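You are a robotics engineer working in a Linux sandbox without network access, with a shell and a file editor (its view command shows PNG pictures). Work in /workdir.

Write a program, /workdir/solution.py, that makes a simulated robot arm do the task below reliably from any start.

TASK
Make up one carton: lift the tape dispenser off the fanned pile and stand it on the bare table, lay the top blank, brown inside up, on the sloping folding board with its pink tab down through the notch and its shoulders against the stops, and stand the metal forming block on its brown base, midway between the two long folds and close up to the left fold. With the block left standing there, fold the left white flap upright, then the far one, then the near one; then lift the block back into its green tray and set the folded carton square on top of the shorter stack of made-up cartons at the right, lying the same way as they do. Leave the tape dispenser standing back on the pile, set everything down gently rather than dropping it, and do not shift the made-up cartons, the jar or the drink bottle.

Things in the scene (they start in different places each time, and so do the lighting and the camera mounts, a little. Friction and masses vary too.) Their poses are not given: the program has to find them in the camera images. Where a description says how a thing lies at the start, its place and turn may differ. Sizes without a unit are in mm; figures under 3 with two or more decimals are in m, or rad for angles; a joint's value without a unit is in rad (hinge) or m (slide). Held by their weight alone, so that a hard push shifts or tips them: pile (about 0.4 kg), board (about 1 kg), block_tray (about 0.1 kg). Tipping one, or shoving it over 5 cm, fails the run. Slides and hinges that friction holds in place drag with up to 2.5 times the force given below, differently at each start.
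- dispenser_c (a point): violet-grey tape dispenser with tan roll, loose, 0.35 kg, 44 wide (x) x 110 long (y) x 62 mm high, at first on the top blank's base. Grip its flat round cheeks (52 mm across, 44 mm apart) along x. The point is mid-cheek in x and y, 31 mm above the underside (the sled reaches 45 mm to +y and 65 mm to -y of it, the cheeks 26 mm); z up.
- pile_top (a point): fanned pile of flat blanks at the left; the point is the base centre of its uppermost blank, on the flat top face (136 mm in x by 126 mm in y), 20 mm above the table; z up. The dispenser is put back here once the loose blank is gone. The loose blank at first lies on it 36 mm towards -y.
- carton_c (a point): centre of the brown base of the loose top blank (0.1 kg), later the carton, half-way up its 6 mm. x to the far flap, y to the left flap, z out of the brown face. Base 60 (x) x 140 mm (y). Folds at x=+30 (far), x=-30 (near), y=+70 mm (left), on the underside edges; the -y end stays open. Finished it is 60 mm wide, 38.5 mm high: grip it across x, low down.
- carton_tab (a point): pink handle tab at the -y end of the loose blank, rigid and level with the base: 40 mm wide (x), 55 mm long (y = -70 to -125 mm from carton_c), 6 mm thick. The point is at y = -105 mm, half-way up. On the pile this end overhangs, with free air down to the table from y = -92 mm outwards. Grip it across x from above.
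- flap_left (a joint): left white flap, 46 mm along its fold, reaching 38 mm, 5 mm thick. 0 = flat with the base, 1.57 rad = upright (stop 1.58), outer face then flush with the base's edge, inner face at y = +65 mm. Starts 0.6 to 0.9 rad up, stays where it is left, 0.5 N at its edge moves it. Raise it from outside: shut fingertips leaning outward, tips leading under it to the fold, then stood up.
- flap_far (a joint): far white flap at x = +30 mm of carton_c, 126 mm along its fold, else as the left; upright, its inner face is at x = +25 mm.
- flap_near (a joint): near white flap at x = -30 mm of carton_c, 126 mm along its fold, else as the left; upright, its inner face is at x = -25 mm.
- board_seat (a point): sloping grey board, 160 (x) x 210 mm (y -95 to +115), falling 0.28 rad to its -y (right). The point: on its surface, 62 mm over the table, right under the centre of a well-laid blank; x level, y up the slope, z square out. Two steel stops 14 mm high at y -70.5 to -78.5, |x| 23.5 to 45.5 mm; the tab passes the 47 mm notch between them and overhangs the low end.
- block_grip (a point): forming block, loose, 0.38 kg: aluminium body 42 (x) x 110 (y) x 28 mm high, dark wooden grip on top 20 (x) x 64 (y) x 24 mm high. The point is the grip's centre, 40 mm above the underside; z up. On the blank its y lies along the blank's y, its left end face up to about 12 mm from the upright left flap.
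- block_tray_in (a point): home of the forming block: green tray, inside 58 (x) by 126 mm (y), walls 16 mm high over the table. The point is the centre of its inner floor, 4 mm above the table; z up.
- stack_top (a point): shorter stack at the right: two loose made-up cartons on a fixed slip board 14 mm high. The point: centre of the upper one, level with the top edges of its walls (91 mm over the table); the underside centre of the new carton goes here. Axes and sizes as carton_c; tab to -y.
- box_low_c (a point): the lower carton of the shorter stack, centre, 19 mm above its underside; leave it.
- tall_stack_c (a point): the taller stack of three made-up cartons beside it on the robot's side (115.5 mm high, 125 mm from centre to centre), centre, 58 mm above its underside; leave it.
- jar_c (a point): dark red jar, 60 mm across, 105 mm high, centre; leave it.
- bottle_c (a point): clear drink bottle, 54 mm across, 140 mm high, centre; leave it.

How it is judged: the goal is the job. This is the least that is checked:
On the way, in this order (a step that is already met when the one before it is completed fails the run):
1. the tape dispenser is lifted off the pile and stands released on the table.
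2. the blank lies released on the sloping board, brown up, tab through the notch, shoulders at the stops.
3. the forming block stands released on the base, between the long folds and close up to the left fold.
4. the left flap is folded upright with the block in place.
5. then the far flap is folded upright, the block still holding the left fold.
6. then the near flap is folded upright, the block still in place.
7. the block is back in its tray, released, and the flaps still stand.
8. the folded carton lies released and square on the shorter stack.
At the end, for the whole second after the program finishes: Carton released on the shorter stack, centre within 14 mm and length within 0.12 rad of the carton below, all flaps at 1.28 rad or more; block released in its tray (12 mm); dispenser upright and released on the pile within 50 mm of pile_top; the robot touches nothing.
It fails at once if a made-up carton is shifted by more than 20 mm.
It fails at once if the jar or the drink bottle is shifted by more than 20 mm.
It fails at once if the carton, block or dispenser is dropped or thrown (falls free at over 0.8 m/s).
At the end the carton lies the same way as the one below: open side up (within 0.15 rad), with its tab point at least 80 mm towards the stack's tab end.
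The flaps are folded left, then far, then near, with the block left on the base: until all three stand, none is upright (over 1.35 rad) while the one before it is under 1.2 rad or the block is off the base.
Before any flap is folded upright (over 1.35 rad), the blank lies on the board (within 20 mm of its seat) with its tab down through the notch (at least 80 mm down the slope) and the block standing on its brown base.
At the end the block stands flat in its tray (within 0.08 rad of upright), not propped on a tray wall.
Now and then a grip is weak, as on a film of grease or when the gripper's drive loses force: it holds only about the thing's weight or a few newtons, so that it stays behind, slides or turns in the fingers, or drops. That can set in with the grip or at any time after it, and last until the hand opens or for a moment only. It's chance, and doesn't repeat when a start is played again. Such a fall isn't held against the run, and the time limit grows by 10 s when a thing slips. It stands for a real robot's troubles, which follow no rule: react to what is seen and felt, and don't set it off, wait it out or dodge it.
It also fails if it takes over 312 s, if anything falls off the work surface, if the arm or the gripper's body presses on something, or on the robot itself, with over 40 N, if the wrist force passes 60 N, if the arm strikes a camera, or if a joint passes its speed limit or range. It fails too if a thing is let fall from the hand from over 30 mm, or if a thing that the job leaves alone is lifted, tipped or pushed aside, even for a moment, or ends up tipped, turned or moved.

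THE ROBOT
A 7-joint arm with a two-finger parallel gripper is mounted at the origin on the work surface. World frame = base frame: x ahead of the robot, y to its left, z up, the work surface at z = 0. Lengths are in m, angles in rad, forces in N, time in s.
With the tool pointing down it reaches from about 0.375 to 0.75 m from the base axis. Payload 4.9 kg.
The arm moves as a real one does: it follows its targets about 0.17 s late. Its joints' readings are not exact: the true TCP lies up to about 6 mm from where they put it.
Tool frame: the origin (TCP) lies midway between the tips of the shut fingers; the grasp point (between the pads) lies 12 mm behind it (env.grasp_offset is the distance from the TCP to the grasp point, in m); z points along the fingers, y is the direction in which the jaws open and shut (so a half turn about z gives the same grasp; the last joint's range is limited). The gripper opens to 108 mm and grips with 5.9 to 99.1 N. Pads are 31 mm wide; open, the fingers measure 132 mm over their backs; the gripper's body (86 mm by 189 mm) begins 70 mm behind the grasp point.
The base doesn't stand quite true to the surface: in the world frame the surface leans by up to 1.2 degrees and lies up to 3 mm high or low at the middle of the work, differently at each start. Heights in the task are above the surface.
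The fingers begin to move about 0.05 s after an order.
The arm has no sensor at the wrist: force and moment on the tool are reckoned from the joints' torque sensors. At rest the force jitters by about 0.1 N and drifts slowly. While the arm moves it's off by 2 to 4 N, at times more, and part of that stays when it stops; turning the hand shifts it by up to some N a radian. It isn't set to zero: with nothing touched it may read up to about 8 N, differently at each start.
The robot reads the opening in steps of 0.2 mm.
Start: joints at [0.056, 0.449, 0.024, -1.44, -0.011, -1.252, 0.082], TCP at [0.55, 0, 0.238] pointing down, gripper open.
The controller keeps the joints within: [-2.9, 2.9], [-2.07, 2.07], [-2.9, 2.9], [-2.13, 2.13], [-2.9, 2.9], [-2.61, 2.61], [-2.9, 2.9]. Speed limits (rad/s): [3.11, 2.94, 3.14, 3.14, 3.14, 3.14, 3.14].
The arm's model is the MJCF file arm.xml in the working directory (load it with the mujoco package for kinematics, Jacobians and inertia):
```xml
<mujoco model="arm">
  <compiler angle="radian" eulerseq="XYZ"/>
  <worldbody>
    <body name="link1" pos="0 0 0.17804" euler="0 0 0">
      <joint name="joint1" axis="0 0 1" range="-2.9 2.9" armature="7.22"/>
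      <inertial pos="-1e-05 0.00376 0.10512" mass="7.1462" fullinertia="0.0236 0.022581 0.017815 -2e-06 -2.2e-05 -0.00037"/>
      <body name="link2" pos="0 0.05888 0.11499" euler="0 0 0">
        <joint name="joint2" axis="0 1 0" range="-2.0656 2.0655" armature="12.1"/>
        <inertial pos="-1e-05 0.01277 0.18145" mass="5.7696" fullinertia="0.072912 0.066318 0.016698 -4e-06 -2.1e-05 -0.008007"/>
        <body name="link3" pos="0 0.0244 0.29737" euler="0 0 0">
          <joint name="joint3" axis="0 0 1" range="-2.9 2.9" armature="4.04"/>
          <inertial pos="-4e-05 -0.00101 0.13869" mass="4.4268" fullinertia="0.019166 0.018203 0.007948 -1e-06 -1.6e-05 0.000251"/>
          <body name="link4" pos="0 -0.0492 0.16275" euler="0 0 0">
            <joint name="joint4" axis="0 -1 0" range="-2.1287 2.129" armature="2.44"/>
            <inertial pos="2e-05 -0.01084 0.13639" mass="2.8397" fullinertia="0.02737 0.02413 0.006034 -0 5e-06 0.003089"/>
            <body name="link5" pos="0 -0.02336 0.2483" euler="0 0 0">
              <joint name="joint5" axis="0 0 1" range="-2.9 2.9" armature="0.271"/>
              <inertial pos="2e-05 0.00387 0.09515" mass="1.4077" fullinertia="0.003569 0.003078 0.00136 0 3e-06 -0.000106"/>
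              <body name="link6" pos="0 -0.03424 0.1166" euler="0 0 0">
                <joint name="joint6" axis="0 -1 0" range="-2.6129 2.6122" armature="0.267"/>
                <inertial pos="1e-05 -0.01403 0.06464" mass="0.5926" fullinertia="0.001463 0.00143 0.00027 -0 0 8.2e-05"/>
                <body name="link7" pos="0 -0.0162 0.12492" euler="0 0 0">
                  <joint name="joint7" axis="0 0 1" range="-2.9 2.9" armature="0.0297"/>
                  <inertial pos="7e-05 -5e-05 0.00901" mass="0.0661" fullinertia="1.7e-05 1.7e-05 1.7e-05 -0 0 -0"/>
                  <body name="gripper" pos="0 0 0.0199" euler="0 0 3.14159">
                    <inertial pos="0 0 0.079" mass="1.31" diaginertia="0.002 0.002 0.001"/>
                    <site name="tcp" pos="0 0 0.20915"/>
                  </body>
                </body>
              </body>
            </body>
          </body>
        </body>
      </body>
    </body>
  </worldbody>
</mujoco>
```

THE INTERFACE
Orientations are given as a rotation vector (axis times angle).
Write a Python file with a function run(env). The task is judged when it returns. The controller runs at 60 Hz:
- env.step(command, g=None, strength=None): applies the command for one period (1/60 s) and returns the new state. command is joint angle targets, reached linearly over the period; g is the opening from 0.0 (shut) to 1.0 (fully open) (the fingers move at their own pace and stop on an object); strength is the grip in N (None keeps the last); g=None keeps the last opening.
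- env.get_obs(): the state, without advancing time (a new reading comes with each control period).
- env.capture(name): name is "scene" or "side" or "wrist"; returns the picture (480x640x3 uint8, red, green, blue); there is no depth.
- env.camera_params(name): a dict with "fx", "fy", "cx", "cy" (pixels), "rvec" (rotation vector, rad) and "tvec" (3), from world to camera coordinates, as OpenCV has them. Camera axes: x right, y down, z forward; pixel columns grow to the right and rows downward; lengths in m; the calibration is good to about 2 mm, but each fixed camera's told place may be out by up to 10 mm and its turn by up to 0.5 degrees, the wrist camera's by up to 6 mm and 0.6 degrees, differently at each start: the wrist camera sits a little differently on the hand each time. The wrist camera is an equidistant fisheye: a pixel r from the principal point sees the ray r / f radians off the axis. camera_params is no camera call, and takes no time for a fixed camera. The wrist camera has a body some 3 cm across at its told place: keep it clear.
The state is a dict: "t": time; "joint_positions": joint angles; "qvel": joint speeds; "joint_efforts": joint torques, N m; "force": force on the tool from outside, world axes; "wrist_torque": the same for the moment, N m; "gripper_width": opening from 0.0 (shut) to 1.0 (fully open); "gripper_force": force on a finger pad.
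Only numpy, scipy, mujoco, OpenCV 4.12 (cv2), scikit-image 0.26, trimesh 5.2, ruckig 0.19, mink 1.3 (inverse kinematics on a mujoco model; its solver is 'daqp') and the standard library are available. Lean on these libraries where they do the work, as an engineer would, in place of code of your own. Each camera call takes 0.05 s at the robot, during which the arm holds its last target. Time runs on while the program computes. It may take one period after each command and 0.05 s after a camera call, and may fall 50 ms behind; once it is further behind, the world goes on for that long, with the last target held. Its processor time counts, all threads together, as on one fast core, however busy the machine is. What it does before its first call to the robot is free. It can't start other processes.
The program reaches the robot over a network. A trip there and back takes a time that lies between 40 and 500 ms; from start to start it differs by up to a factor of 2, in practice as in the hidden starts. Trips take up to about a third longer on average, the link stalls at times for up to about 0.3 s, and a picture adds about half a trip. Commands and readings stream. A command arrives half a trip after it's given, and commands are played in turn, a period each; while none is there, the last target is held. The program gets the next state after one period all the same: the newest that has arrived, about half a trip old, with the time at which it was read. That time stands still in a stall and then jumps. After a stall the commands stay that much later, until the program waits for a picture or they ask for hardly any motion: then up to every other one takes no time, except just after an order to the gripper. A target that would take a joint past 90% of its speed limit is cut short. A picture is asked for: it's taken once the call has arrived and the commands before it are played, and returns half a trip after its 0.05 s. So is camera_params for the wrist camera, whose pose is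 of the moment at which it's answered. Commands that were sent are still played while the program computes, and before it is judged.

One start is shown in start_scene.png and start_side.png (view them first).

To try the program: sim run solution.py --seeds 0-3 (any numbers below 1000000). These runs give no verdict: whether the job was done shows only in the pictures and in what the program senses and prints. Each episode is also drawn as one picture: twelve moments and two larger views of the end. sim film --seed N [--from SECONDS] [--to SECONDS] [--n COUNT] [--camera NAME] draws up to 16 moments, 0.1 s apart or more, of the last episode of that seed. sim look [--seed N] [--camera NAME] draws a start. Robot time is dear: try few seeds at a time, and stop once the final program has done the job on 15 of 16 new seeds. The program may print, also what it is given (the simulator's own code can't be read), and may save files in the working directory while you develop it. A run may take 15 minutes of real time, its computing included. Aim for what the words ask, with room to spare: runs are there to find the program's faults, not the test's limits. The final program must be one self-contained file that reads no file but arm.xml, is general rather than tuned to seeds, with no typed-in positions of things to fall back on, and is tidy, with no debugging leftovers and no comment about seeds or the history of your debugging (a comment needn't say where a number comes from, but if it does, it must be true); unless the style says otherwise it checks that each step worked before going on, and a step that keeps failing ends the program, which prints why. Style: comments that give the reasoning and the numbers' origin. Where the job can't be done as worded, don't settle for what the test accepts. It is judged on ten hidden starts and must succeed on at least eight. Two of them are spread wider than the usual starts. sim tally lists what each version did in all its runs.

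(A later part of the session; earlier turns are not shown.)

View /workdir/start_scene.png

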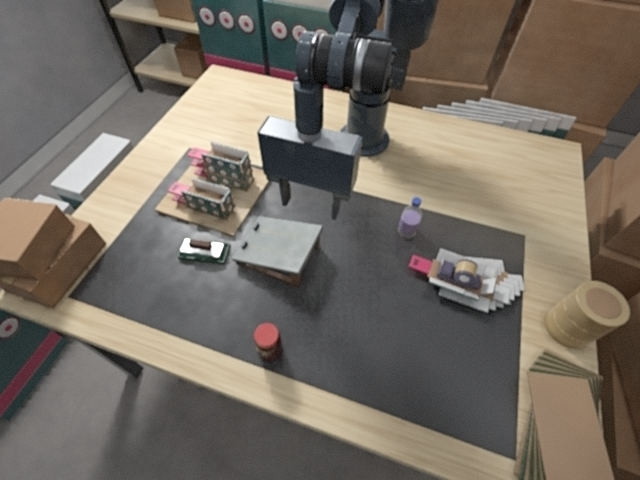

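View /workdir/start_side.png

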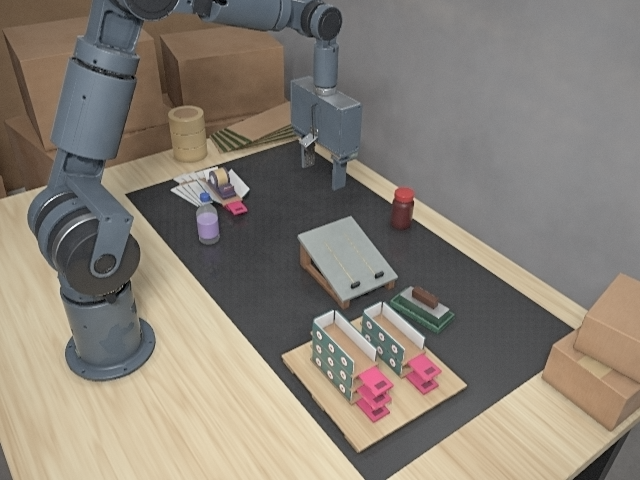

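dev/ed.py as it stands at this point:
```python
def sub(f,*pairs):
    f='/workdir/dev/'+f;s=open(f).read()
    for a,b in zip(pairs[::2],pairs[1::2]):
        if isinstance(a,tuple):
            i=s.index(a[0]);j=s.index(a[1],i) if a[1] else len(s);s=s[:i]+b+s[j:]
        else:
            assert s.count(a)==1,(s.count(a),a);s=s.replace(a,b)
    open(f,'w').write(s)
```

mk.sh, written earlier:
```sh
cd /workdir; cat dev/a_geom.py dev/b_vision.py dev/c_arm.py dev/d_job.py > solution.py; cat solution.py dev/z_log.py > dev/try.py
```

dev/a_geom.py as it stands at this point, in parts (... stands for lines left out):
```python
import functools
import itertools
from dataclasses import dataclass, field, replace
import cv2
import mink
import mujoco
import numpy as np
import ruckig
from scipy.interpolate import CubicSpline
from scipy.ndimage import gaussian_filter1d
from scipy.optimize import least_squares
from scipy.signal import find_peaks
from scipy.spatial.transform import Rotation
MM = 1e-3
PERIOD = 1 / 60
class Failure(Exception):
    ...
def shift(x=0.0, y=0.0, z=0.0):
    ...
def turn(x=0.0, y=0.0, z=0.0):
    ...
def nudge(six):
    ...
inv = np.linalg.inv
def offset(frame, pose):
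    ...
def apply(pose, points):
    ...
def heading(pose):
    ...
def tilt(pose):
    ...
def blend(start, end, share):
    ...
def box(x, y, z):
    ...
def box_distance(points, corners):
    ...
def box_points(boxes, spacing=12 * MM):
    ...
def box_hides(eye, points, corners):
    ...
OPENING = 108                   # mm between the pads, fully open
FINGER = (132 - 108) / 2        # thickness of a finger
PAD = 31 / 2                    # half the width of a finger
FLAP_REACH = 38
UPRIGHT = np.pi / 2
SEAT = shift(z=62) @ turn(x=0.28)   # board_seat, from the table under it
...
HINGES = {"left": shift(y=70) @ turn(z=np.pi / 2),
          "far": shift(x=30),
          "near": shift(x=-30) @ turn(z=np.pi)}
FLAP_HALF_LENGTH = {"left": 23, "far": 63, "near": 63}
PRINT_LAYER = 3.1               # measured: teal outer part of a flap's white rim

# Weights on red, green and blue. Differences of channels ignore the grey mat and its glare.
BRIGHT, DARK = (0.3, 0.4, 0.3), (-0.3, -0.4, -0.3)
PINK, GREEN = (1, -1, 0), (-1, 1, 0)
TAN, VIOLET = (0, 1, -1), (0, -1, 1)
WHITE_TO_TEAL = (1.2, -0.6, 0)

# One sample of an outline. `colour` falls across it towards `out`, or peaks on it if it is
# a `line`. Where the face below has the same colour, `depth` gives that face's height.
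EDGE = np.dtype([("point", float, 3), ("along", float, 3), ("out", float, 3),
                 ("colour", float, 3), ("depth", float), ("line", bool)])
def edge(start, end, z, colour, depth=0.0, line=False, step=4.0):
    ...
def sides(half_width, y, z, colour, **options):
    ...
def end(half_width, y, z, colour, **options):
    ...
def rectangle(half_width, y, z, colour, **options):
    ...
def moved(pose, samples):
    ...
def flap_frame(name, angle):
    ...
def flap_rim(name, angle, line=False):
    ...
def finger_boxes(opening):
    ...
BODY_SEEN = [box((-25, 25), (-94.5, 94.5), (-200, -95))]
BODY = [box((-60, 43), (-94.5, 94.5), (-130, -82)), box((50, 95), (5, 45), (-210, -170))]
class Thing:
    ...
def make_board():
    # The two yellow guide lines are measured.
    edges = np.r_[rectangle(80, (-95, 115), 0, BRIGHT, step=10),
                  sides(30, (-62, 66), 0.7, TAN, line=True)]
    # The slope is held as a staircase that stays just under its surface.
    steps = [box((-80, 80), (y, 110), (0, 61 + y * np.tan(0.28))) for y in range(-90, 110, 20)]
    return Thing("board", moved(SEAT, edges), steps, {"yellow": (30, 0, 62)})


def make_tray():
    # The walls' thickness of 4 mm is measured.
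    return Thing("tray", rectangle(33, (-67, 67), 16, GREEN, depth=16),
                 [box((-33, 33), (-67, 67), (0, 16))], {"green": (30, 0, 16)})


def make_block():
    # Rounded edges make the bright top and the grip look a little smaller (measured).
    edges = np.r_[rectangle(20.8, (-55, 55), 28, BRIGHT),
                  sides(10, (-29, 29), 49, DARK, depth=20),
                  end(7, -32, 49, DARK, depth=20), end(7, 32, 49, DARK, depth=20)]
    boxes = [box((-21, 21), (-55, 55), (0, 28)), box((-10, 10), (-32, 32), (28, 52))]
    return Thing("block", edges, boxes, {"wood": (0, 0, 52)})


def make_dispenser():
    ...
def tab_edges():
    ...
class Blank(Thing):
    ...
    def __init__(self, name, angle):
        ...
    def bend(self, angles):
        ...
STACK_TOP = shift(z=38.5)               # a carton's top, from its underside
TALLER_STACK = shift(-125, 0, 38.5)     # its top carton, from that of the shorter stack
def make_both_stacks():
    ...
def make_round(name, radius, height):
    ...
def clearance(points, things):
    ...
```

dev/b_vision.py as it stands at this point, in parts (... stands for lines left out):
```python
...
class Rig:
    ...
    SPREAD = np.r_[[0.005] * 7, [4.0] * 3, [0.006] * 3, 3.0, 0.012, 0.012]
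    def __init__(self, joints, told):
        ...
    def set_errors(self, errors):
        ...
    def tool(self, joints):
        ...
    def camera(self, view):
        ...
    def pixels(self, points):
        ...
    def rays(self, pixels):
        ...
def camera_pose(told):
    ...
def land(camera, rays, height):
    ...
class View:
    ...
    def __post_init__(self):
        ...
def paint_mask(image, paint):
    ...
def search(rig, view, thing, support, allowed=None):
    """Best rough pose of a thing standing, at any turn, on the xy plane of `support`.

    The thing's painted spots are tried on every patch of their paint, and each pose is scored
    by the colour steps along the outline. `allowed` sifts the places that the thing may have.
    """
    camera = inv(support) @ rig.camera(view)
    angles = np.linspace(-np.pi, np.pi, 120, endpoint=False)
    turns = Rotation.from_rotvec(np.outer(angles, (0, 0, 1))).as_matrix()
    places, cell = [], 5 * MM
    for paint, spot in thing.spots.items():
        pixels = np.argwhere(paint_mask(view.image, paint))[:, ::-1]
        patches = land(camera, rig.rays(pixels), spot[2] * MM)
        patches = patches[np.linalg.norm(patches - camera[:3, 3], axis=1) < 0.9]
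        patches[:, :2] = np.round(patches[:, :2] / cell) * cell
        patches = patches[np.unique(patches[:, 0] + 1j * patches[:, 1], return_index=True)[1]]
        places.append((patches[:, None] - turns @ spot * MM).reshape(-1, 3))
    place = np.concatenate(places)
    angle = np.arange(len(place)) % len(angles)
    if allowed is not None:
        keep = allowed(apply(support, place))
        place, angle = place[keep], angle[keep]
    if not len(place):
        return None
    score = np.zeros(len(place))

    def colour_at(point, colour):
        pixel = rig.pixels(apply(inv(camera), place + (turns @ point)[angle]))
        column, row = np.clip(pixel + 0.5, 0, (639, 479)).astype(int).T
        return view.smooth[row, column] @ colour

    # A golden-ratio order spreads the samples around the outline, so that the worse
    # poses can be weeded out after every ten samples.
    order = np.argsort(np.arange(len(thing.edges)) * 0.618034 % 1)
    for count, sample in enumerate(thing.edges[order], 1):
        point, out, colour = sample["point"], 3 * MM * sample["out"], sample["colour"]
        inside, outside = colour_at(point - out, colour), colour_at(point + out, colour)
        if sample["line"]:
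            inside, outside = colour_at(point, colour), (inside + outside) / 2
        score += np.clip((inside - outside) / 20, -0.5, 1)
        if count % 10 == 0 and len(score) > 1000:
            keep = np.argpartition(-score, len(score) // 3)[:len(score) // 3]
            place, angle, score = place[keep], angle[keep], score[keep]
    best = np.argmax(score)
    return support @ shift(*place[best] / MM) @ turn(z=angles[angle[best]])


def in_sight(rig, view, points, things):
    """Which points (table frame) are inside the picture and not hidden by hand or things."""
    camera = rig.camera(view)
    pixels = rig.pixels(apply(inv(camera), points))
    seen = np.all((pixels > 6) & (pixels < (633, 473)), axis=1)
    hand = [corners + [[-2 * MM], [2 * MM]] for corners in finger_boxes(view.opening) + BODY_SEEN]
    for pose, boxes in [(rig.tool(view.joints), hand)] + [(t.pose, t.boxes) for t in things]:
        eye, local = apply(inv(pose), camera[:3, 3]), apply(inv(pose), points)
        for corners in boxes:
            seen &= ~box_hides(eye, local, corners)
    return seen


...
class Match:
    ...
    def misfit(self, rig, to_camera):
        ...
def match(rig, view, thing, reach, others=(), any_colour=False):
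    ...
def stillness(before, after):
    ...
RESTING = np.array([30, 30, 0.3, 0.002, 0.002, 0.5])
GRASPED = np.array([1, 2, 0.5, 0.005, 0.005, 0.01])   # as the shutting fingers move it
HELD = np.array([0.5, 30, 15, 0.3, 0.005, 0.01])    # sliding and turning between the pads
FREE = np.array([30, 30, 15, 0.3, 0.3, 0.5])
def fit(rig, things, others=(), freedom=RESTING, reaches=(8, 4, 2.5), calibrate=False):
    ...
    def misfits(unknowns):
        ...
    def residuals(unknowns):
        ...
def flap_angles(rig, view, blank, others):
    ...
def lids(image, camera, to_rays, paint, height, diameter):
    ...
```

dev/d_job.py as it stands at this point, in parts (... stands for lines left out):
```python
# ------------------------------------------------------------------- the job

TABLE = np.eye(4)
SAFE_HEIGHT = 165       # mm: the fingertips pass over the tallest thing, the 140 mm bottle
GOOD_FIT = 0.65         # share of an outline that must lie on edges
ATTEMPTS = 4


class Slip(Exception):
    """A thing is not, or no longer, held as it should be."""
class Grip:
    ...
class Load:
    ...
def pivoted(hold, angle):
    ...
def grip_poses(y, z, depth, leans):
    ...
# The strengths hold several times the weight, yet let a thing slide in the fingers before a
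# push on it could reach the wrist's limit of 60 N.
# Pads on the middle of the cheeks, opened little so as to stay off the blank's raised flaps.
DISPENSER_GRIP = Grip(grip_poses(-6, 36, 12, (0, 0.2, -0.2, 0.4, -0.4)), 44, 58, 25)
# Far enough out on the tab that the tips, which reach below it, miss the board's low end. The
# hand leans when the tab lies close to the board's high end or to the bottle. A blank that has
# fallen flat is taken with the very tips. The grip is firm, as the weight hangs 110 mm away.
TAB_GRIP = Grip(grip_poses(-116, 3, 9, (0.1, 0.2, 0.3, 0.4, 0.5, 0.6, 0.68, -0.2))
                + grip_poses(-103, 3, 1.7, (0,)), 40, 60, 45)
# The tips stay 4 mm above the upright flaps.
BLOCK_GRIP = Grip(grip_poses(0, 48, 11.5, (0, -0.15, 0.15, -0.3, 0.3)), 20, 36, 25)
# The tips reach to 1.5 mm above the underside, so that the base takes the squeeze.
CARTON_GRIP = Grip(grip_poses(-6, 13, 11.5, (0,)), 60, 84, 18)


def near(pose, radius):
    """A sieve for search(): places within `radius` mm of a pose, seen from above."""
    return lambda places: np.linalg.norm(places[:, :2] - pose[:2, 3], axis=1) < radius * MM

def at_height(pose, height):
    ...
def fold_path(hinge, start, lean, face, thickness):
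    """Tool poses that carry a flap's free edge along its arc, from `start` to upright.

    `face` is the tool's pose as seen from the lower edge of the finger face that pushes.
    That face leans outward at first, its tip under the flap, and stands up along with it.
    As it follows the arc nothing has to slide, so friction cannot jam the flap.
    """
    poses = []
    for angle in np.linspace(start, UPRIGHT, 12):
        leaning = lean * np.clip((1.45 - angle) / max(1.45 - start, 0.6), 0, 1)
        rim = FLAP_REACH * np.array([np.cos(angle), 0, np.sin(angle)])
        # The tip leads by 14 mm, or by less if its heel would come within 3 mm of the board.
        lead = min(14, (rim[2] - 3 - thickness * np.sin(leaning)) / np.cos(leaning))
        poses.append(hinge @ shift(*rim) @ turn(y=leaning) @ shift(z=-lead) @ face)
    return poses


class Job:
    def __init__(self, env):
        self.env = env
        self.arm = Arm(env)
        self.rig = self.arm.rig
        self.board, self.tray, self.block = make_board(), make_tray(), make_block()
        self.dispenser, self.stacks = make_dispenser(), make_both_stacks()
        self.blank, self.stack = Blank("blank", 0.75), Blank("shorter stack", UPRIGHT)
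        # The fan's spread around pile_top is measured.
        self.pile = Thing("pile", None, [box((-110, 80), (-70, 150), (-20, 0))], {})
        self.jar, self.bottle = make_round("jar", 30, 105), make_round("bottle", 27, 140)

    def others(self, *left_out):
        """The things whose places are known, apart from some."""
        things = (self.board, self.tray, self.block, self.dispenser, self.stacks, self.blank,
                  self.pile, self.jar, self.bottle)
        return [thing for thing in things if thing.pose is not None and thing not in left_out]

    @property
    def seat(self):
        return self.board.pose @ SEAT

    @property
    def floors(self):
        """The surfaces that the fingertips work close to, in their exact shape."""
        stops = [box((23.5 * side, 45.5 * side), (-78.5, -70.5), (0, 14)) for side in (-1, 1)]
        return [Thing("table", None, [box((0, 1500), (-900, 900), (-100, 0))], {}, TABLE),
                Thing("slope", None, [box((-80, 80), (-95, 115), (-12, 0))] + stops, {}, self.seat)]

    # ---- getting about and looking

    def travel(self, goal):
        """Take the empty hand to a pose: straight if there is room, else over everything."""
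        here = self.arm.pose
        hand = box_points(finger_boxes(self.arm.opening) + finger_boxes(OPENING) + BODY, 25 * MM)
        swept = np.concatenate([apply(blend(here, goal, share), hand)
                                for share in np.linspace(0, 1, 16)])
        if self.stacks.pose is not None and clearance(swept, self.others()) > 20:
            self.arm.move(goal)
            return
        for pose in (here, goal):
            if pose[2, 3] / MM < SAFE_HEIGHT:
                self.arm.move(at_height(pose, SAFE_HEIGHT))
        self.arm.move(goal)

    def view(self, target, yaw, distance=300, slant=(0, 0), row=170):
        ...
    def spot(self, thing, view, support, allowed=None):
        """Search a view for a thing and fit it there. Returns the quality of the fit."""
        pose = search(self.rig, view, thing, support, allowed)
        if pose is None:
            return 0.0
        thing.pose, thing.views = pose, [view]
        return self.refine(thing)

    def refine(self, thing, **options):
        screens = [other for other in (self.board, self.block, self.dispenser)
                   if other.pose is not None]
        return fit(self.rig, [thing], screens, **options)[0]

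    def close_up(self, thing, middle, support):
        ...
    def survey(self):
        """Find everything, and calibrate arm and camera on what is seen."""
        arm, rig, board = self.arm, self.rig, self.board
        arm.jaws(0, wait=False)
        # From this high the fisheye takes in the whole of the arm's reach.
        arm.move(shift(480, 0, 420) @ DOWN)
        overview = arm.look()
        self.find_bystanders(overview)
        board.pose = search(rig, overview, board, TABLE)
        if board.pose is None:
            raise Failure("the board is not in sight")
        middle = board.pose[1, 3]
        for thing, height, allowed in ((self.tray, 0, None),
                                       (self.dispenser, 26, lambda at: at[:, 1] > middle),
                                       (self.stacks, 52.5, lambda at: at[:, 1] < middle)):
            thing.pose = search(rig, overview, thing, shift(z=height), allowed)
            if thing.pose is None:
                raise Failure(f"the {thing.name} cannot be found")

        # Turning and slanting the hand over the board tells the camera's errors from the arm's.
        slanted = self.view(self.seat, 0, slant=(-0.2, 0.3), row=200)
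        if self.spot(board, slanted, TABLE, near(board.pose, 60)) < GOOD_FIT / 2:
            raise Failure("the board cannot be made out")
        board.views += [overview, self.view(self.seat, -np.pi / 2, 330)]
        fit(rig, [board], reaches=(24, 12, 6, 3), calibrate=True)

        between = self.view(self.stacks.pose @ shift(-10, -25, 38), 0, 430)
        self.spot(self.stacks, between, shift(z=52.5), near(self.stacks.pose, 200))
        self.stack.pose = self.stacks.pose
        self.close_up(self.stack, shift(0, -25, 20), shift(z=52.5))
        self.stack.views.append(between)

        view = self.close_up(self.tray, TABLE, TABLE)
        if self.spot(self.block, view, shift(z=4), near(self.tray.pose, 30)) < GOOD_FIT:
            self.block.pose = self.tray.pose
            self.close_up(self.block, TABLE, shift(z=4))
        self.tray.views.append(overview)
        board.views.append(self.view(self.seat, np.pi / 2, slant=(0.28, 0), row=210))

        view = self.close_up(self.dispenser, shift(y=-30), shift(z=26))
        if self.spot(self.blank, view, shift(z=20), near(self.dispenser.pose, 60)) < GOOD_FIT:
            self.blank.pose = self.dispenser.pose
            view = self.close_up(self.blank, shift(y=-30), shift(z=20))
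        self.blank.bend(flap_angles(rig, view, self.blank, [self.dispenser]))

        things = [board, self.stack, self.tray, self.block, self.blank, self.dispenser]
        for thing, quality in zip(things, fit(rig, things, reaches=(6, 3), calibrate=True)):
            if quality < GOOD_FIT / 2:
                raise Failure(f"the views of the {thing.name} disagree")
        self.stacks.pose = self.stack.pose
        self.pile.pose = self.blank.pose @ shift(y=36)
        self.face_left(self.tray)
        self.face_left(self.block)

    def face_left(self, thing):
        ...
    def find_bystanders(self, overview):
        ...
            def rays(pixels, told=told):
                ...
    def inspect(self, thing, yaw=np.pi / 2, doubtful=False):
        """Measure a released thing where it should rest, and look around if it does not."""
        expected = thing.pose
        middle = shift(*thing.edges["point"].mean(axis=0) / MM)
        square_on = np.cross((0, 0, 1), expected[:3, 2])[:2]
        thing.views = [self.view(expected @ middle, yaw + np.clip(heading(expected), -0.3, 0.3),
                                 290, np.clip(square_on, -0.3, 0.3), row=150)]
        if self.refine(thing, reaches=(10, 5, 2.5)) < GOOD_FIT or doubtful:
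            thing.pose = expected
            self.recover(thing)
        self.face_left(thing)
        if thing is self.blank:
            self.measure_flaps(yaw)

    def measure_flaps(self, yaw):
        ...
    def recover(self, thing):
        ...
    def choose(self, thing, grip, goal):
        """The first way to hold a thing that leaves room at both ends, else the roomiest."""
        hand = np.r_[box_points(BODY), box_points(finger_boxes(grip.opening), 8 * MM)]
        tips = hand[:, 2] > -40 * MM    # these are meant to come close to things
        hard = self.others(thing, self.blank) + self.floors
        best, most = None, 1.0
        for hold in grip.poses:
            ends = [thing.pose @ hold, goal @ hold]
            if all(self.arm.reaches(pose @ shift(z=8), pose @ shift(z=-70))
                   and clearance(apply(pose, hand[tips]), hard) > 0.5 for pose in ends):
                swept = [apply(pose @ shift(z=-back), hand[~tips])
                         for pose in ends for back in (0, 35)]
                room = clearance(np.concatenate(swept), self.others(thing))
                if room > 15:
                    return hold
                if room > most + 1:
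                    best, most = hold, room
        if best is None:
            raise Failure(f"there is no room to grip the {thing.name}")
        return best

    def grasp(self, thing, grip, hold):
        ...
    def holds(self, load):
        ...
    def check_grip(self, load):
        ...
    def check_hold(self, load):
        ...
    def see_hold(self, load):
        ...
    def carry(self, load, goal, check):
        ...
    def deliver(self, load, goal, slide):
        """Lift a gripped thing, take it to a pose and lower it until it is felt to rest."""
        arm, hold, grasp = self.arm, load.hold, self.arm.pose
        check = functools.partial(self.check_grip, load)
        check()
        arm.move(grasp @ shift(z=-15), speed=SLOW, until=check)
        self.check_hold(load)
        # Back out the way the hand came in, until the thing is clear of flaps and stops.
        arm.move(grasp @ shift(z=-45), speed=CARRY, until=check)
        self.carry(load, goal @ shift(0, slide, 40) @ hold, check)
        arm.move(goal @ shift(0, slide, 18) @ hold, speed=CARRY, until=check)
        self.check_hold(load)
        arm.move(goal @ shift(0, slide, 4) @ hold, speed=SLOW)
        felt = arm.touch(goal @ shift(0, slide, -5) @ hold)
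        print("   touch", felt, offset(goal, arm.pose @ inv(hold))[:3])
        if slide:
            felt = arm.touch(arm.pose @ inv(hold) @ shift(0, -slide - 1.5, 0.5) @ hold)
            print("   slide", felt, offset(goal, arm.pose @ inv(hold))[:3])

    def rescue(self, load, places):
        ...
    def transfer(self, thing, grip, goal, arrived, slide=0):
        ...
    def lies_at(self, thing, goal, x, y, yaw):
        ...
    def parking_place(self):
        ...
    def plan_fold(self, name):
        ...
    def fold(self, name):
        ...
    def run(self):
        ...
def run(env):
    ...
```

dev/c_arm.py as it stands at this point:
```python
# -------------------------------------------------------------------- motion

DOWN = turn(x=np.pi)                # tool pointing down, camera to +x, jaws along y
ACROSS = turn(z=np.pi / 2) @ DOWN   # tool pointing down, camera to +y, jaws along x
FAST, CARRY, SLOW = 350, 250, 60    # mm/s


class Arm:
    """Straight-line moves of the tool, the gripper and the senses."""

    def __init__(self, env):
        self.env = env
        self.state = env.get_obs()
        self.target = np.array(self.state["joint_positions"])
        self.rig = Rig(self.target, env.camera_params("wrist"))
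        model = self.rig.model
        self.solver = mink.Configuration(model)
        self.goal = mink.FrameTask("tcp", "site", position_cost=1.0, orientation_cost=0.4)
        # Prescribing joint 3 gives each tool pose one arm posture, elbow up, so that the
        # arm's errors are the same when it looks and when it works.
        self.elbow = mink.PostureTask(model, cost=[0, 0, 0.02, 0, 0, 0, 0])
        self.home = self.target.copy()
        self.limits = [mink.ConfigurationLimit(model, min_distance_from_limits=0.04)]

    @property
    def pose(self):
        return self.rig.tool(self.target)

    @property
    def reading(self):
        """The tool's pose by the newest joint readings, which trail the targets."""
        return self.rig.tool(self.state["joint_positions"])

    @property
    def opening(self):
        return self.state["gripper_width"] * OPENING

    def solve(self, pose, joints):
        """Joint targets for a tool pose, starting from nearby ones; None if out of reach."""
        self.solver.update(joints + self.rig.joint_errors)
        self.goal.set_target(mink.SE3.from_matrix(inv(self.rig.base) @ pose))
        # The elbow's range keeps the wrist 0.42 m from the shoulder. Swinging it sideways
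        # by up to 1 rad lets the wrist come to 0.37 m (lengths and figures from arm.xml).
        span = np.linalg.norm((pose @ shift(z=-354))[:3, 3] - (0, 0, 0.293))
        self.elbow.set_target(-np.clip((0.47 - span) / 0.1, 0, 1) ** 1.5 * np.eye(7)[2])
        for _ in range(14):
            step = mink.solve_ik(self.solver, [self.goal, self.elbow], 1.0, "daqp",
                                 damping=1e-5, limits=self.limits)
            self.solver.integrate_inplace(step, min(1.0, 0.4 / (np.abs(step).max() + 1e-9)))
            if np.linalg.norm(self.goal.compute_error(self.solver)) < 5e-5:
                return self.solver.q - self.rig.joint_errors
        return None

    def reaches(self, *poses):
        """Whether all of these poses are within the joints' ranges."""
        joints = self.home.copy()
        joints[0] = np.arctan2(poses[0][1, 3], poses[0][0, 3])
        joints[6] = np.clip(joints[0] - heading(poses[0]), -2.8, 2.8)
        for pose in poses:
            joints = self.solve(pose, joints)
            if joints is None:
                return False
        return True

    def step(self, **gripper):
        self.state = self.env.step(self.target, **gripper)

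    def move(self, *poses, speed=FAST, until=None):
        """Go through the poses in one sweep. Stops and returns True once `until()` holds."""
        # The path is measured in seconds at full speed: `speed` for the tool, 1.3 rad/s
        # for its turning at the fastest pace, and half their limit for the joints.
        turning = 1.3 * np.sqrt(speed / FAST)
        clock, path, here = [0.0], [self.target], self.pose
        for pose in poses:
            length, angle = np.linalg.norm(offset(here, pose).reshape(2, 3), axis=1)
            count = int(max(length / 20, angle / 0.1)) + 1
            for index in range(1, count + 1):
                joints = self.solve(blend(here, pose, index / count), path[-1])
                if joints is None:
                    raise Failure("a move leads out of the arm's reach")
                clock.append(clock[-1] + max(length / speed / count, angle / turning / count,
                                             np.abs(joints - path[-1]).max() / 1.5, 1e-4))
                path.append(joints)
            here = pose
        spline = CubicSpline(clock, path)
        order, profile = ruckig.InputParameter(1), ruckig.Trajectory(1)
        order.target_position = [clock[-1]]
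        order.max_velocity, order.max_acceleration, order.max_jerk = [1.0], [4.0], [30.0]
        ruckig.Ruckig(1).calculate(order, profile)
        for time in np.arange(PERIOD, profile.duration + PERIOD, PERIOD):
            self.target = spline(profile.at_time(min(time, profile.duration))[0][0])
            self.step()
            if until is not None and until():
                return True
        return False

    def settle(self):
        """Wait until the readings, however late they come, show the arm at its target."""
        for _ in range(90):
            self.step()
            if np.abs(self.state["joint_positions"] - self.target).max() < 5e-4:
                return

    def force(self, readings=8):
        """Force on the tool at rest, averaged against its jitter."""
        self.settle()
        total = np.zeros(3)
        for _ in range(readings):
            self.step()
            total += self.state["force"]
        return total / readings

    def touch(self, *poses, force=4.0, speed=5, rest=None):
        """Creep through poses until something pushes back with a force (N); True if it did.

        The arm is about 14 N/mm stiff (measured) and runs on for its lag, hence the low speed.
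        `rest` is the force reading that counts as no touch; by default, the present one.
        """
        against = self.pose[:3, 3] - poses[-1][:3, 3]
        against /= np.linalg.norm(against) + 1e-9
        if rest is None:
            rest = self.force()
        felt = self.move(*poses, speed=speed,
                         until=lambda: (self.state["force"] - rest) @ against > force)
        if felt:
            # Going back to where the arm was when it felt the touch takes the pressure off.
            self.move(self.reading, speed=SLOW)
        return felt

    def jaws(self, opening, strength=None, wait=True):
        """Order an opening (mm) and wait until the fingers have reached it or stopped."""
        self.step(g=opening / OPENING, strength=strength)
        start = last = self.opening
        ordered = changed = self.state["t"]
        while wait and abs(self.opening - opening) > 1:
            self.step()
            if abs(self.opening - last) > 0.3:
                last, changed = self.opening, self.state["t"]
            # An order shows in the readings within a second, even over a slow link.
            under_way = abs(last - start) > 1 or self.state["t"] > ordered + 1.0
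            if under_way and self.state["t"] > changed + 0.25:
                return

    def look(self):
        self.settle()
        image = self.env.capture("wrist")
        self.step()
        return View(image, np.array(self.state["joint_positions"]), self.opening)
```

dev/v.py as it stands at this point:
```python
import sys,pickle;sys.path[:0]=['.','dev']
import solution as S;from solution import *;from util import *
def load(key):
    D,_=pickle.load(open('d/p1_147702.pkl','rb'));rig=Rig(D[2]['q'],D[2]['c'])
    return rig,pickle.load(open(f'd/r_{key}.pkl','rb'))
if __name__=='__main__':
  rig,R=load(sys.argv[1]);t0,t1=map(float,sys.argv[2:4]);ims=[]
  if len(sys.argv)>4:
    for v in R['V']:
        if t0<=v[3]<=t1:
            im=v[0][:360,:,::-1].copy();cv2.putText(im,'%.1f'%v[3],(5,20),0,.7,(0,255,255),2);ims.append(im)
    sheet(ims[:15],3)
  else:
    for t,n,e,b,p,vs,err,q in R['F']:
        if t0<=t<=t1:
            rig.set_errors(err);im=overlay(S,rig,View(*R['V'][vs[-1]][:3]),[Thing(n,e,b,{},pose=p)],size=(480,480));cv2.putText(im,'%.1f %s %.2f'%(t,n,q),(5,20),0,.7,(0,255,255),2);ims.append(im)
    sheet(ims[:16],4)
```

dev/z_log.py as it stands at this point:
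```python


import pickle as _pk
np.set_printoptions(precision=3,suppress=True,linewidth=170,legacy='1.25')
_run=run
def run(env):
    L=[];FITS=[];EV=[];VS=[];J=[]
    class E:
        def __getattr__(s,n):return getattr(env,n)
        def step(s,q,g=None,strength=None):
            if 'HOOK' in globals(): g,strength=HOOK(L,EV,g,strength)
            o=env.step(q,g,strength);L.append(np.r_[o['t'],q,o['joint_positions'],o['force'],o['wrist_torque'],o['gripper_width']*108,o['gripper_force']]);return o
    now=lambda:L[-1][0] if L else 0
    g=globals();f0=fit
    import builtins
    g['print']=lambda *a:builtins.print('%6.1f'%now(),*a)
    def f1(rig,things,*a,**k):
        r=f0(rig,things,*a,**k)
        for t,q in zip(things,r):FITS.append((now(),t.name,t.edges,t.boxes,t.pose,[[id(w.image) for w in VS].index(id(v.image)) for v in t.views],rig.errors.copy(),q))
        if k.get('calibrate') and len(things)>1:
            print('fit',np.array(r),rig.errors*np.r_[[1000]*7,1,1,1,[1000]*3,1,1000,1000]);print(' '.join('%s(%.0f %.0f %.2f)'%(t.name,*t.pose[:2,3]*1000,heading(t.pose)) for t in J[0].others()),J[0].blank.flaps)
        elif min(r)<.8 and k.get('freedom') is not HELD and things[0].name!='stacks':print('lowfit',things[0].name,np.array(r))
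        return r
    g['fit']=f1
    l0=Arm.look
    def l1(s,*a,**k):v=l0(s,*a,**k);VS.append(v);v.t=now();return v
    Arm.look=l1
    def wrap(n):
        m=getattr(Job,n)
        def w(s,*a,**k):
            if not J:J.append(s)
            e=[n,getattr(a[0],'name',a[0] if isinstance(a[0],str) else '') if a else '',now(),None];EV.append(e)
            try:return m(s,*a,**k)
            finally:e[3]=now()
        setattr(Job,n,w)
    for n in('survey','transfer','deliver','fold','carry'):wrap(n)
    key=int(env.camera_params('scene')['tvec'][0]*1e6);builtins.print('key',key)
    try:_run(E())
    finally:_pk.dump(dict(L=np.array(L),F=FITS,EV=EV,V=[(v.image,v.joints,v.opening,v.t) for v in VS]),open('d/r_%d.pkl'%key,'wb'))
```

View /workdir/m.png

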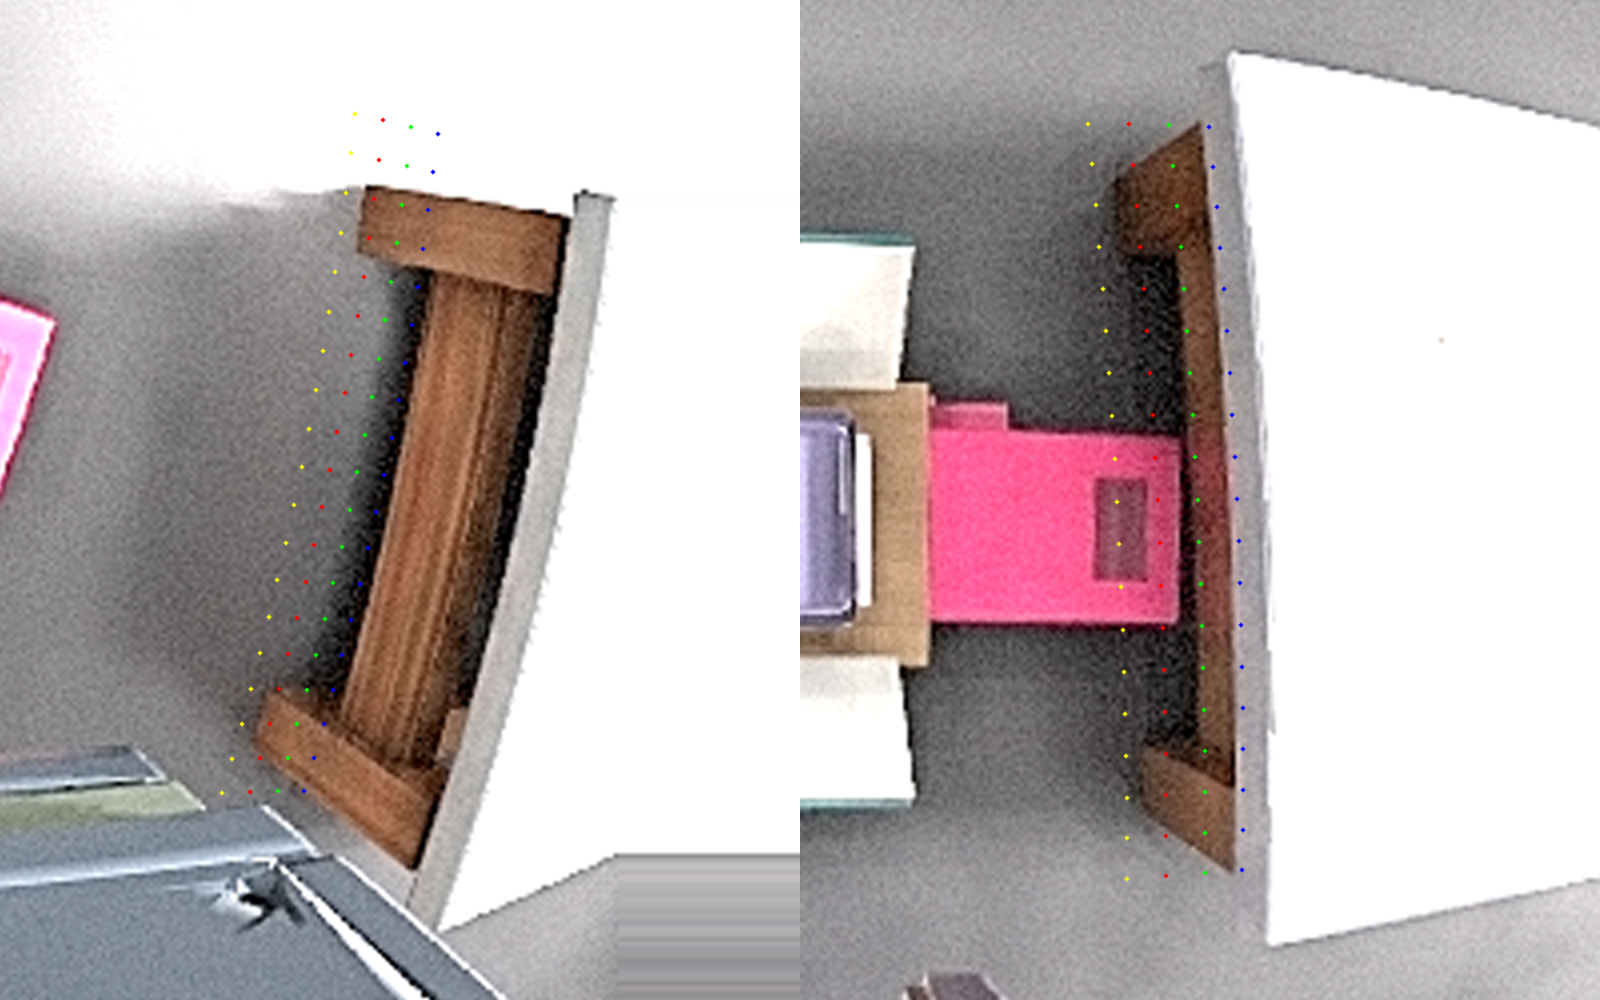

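```bash
cd /workdir/dev; python - <<'E'
from ed import sub
sub('a_geom.py',('    # The slope is held','def make_tray'),'''    # The bulk is a staircase just under the surface. The high end overhangs its rail and
    # legs (measured), and the blank's tab may lie under it.
    boxes = [box((-80, 80), (y, 92), (0, 61 + y * np.tan(0.28))) for y in range(-90, 90, 30)]
    boxes += [box((55 * side, 75 * side), (80, 105), (0, 80)) for side in (-1, 1)]
    return Thing("board", moved(SEAT, edges), boxes, {"yellow": (30, 0, 62)})


# The sloping plate (12 mm thick, measured) and its stops, in the seat's frame.
SLOPE = [box((-80, 80), (-95, 115), (-12, 0))] + [
    box((23.5 * side, 45.5 * side), (-78.5, -70.5), (0, 14)) for side in (-1, 1)]


''','BRIGHT, DARK = (0.3, 0.4, 0.3), (-0.3, -0.4, -0.3)','BRIGHT, WOOD = (0.3, 0.4, 0.3), (0.6, -0.9, -0.3)',
'49, DARK, depth=20),\n                  end(7, -32, 49, DARK, depth=20), end(7, 32, 49, DARK,','49, WOOD, depth=20),\n                  end(7, -32, 49, WOOD, depth=20), end(7, 32, 49, WOOD,')
sub('b_vision.py','"""Best rough pose of a thing','"""The few likeliest rough poses of a thing','''    if not len(place):
        return None''','''    if not len(place):
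        return []''','np.clip((inside - outside) / 20, -0.5, 1)','np.maximum(np.tanh((inside - outside) / 25), -0.5)',
('    best = np.argmax(score)','def in_sight'),'''    poses = []
    while len(poses) < 4 and np.isfinite(score.max()):
        best = np.argmax(score)
        poses.append(support @ shift(*place[best] / MM) @ turn(z=angles[angle[best]]))
        score[np.linalg.norm(place - place[best], axis=1) < 7 * MM] = -np.inf
    return poses


''')
sub('d_job.py',('        pose = search(self.rig, view','    def refine'),'''        quality, best = 0.0, thing.pose
        thing.views = [view]
        for thing.pose in search(self.rig, view, thing, support, allowed):
            if quality < 0.95 and (share := self.refine(thing)) > quality:
                quality, best = share, thing.pose
        thing.pose = best
        return quality

''',('        board.pose = search(rig, overview','        # Turning and'),'''        for thing, height, allowed in (
                (board, 0, None), (self.tray, 0, None),
                (self.dispenser, 26, lambda places: places[:, 1] > board.pose[1, 3]),
                (self.stacks, 52.5, lambda places: places[:, 1] < board.pose[1, 3])):
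            poses = search(rig, overview, thing, shift(z=height), allowed)
            if not poses:
                raise Failure(f"the {thing.name} cannot be found")
            thing.pose = poses[0]

''','''        self.spot(self.stacks, between, shift(z=52.5), near(self.stacks.pose, 200))
''','''        poses = search(rig, between, self.stacks, shift(z=52.5), near(self.stacks.pose, 200))
        self.stacks.pose = poses[0] if poses else self.stacks.pose
''',('        things = (self.board, self.tray','    # ---- getting'),'''        things = (self.board, self.tray, self.block, self.dispenser, self.stacks, self.blank,
                  self.pile, self.jar, self.bottle, Thing("slope", None, SLOPE, {}, self.seat))
        return [thing for thing in things if thing.pose is not None and thing not in left_out]

    @property
    def seat(self):
        return self.board.pose @ SEAT

''','+ self.floors','+ [TABLE_TOP]','SAFE_HEIGHT = 165','TABLE_TOP = Thing("table", None, [box((0, 1500), (-900, 900), (-100, 0))], {}, TABLE)\nSAFE_HEIGHT = 165',
'if self.stacks.pose is not None and clearance(swept','if clearance(swept',
'''            felt = arm.touch(arm.pose @ inv(hold) @ shift(0, -slide - 1.5, 0.5) @ hold)
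''','''            # Lifted by a millimetre, it meets the stops and no friction on the way.
            arm.move(arm.pose @ inv(hold) @ shift(z=1.2) @ hold, speed=SLOW)
            felt = arm.touch(arm.pose @ inv(hold) @ shift(y=-slide - 1.5) @ hold, force=3)
''','grip_poses(-116, 3, 9,','grip_poses(-116, 3, 7,','grip_poses(-6, 13, 11.5','grip_poses(-6, 13.5, 11.5','reach to 1.5 mm','reach to 2 mm',
'''        middle = shift(*thing.edges["point"].mean(axis=0) / MM)
''','''        corners = np.concatenate(thing.boxes)
        middle = shift(*(corners.min(axis=0) + corners.max(axis=0)) / 2 / MM)
''','290, np.clip(square_on, -0.3, 0.3), row=150)','300, np.clip(square_on, -0.3, 0.3))',
'''Thing("pile", None, [box((-110, 80), (-70, 150), (-20, 0))], {})''','''Thing("pile", None, [box((-110, 80), (-70, 150), (-20, 0)),
                                         box((-25, 25), (-126, -70), (-20, 0))], {})''')
sub('c_arm.py','speed=5, rest','speed=4, rest')
E
cd ..; sh dev/mk.sh; cat > dev/mc.py <<'E'
import sys;sys.path[:0]=['.','dev']
from v import *
import collections,time
D,_=pickle.load(open('d/p1_147702.pkl','rb'))
class Env:
    def __init__(s):s.q=D[2]['q'];s.g=1;s.t=0;s.J=None;s.low=1e9;s.n=0;s.vmax=0
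    def get_obs(s):return dict(t=s.t,joint_positions=s.q,gripper_width=s.g,gripper_force=50,force=np.zeros(3))
    def step(s,q,g=None,strength=None):
        s.vmax=max(s.vmax,abs(q-s.q).max()*60);s.q=q;s.t+=1/60;s.g=s.g if g is None else g;s.n+=1
        if s.J and s.n%6==0:
            J=s.J;T=J.rig.tool(q);c=min(clearance(apply(T,BP),J.others()),clearance(apply(T,box_points(finger_boxes(s.g*108),.02)),[J.jar,J.bottle]))
            if c<s.low:s.low=c;s.at=s.stage
        return s.get_obs()
    def camera_params(s,n):return D[2]['c']
    def capture(s,n):return D[2]['im']
BP=box_points(BODY,.02);log=[]
S.print=lambda *a:log.append(a)
S.fit=lambda *a,**k:[1.0];S.flap_angles=lambda r,v,b,o:dict(b.flaps)
Job.survey=lambda s:None;Job.check_grip=Job.check_hold=lambda s,l:None
for n in('transfer','fold'):
    def w(s,a,*b,m=getattr(Job,n),n=n,**k):s.env.stage=n+' '+getattr(a,'name',str(a)[:9]);return m(s,a,*b,**k)
    setattr(Job,n,w)
rng=np.random.default_rng(int(sys.argv[1]));W=float(sys.argv[2]);U=lambda c,h:c+h*W*rng.uniform(-1,1);C=collections.Counter()
while sum(C.values())<int(sys.argv[3]):
    env=Env();J=Job(env);P=lambda x,y,z,a=0:shift(x,y,z)@turn(z=a)
    J.board.pose=P(U(510,90),U(20,85),0,U(0,.17));J.tray.pose=P(U(630,80),U(-165,70),0,U(0,.2));J.block.pose=J.tray.pose@shift(z=4)
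    J.blank.pose=P(U(500,80),U(335,100),20,U(0,.32));J.pile.pose=J.blank.pose@shift(y=36);J.dispenser.pose=J.blank.pose@shift(0,15,6)
    J.stack.pose=J.stacks.pose=P(U(510,25),U(-360,30),52.5,U(0,.1));J.jar.pose=P(U(800,55),U(70,80),0);J.bottle.pose=P(U(330,55),U(235,45),0)
    J.blank.bend({n:rng.uniform(.6,.9) for n in HINGES});sl=J.others()[-1]
    G=[[J.board,sl],[J.tray],[J.blank,J.pile],[J.stacks],[J.jar],[J.bottle]]
    if any(clearance(np.concatenate([apply(t.pose,box_points(t.boxes)) for t in a]),b)<(5 if (i,j)==(0,2) else 20) for (i,a),(j,b) in itertools.combinations(enumerate(G),2)):continue
    desc=' '.join('%s(%.0f %.0f %.2f)'%(t.name,*t.pose[:2,3]*1000,heading(t.pose)) for t in (J.board,J.tray,J.blank,J.jar,J.bottle))
    env.J=J;env.stage='';log.clear()
    try:J.run();r='ok'
    except Failure as f:r=str(f)+' '+env.stage
    C[r]+=1
    if r!='ok' or env.low<6 or env.vmax>2:print(r,'low %.0f %s v %.1f t %.0f'%(env.low,env.at,env.vmax,env.t) if env.n else '',desc,flush=True)
print(C)
E
export OMP_NUM_THREADS=1; time (for i in 1 2; do python dev/mc.py $i 1 25 > d/mc$i.txt 2>&1 & done;  for i in 3 4; do python dev/mc.py $i 1.35 25 > d/mc$i.txt 2>&1 & done; wait); cat d/mc?.txt
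```

```text
UNDEFINED side
ATTR? SPREAD
unused tilt
long 1228
ok low 29 transfer dispenser v 2.2 t 89 board(503 -54 0.05) tray(686 -152 -0.10) blank(554 337 0.01) jar(820 116 0.00) bottle(296 262 0.00)
ok low 27 transfer block v 2.2 t 90 board(575 84 -0.01) tray(594 -234 0.06) blank(535 402 -0.14) jar(851 14 0.00) bottle(328 271 0.00)
ok low 2 transfer blank v 1.5 t 97 board(473 79 -0.13) tray(667 -209 -0.04) blank(457 403 -0.07) jar(802 39 0.00) bottle(319 275 0.00)
a move leads out of the arm's reach transfer blank low 29 transfer dispenser v 1.1 t 11 board(583 89 -0.14) tray(610 -171 0.16) blank(487 288 -0.31) jar(763 40 0.00) bottle(334 223 0.00)
ok low -1 transfer blank v 1.9 t 96 board(551 -43 -0.06) tray(701 -100 0.20) blank(427 400 0.28) jar(824 82 0.00) bottle(362 235 0.00)
ok low 37 transfer blank v 2.2 t 89 board(537 -2 0.02) tray(695 -114 0.17) blank(570 353 0.00) jar(839 59 0.00) bottle(275 209 0.00)
ok low 5 transfer blank v 1.7 t 90 board(471 39 0.11) tray(585 -151 0.01) blank(491 351 0.20) jar(801 117 0.00) bottle(385 233 0.00)
a move leads out of the arm's reach transfer blank low -2 transfer blank v 1.5 t 28 board(455 -3 -0.16) tray(620 -228 -0.10) blank(455 301 -0.24) jar(847 128 0.00) bottle(309 194 0.00)
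Counter({'ok': 23, "a move leads out of the arm's reach transfer blank": 2})
there is no room to grip the blank transfer blank low 29 transfer dispenser v 0.9 t 12 board(471 100 -0.05) tray(657 -132 -0.09) blank(422 414 0.29) jar(811 148 0.00) bottle(381 279 0.00)
there is no room to grip the blank transfer blank low 29 transfer dispenser v 0.8 t 11 board(462 -54 -0.11) tray(607 -223 -0.14) blank(427 360 -0.00) jar(818 139 0.00) bottle(314 248 0.00)
ok low 2 transfer blank v 2.3 t 93 board(568 62 -0.02) tray(558 -145 -0.19) blank(434 317 -0.24) jar(833 150 0.00) bottle(279 228 0.00)
ok low 34 transfer dispenser v 2.1 t 90 board(558 27 -0.14) tray(680 -190 -0.08) blank(531 429 -0.26) jar(847 86 0.00) bottle(283 204 0.00)
ok low 14 transfer blank v 2.2 t 91 board(560 99 0.03) tray(600 -204 0.12) blank(550 362 0.18) jar(772 84 0.00) bottle(347 208 0.00)
ok low 17 transfer blank v 2.2 t 90 board(536 -39 -0.00) tray(694 -111 -0.04) blank(458 425 0.15) jar(766 122 0.00) bottle(363 237 0.00)
Counter({'ok': 23, 'there is no room to grip the blank transfer blank': 2})
ok low 16 transfer blank v 2.2 t 90 board(505 -73 0.02) tray(721 -153 0.13) blank(597 427 0.21) jar(797 36 0.00) bottle(295 244 0.00)
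ok low 34 transfer dispenser v 2.1 t 89 board(551 -2 -0.11) tray(674 -201 -0.07) blank(557 334 0.25) jar(855 84 0.00) bottle(399 174 0.00)
there is no room to grip the blank transfer blank low 43 transfer dispenser v 0.9 t 11 board(541 90 -0.16) tray(609 -144 -0.25) blank(573 312 -0.22) jar(762 28 0.00) bottle(294 263 0.00)
ok low 17 fold far v 2.2 t 90 board(569 66 -0.05) tray(631 -185 0.04) blank(520 356 0.35) jar(732 43 0.00) bottle(375 257 0.00)
ok low 22 transfer blank v 2.0 t 89 board(482 49 0.17) tray(701 -132 0.12) blank(555 358 -0.06) jar(772 13 0.00) bottle(400 239 0.00)
Counter({'ok': 24, 'there is no room to grip the blank transfer blank': 1})
ok low 21 transfer blank v 2.2 t 88 board(588 50 -0.23) tray(584 -165 0.22) blank(471 349 0.30) jar(804 98 0.00) bottle(328 188 0.00)
ok low 15 transfer blank v 2.3 t 90 board(552 44 0.05) tray(630 -235 0.08) blank(416 406 -0.21) jar(831 178 0.00) bottle(339 242 0.00)
ok low 2 transfer blank v 1.6 t 96 board(581 -67 -0.11) tray(730 -71 -0.03) blank(422 413 0.41) jar(846 -36 0.00) bottle(397 230 0.00)
ok low 3 transfer blank v 1.7 t 90 board(425 -3 -0.20) tray(601 -238 -0.23) blank(459 241 -0.34) jar(754 137 0.00) bottle(310 202 0.00)
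Counter({'ok': 25})

real	1m27.664s
user	5m43.813s
sys	0m1.464s
```

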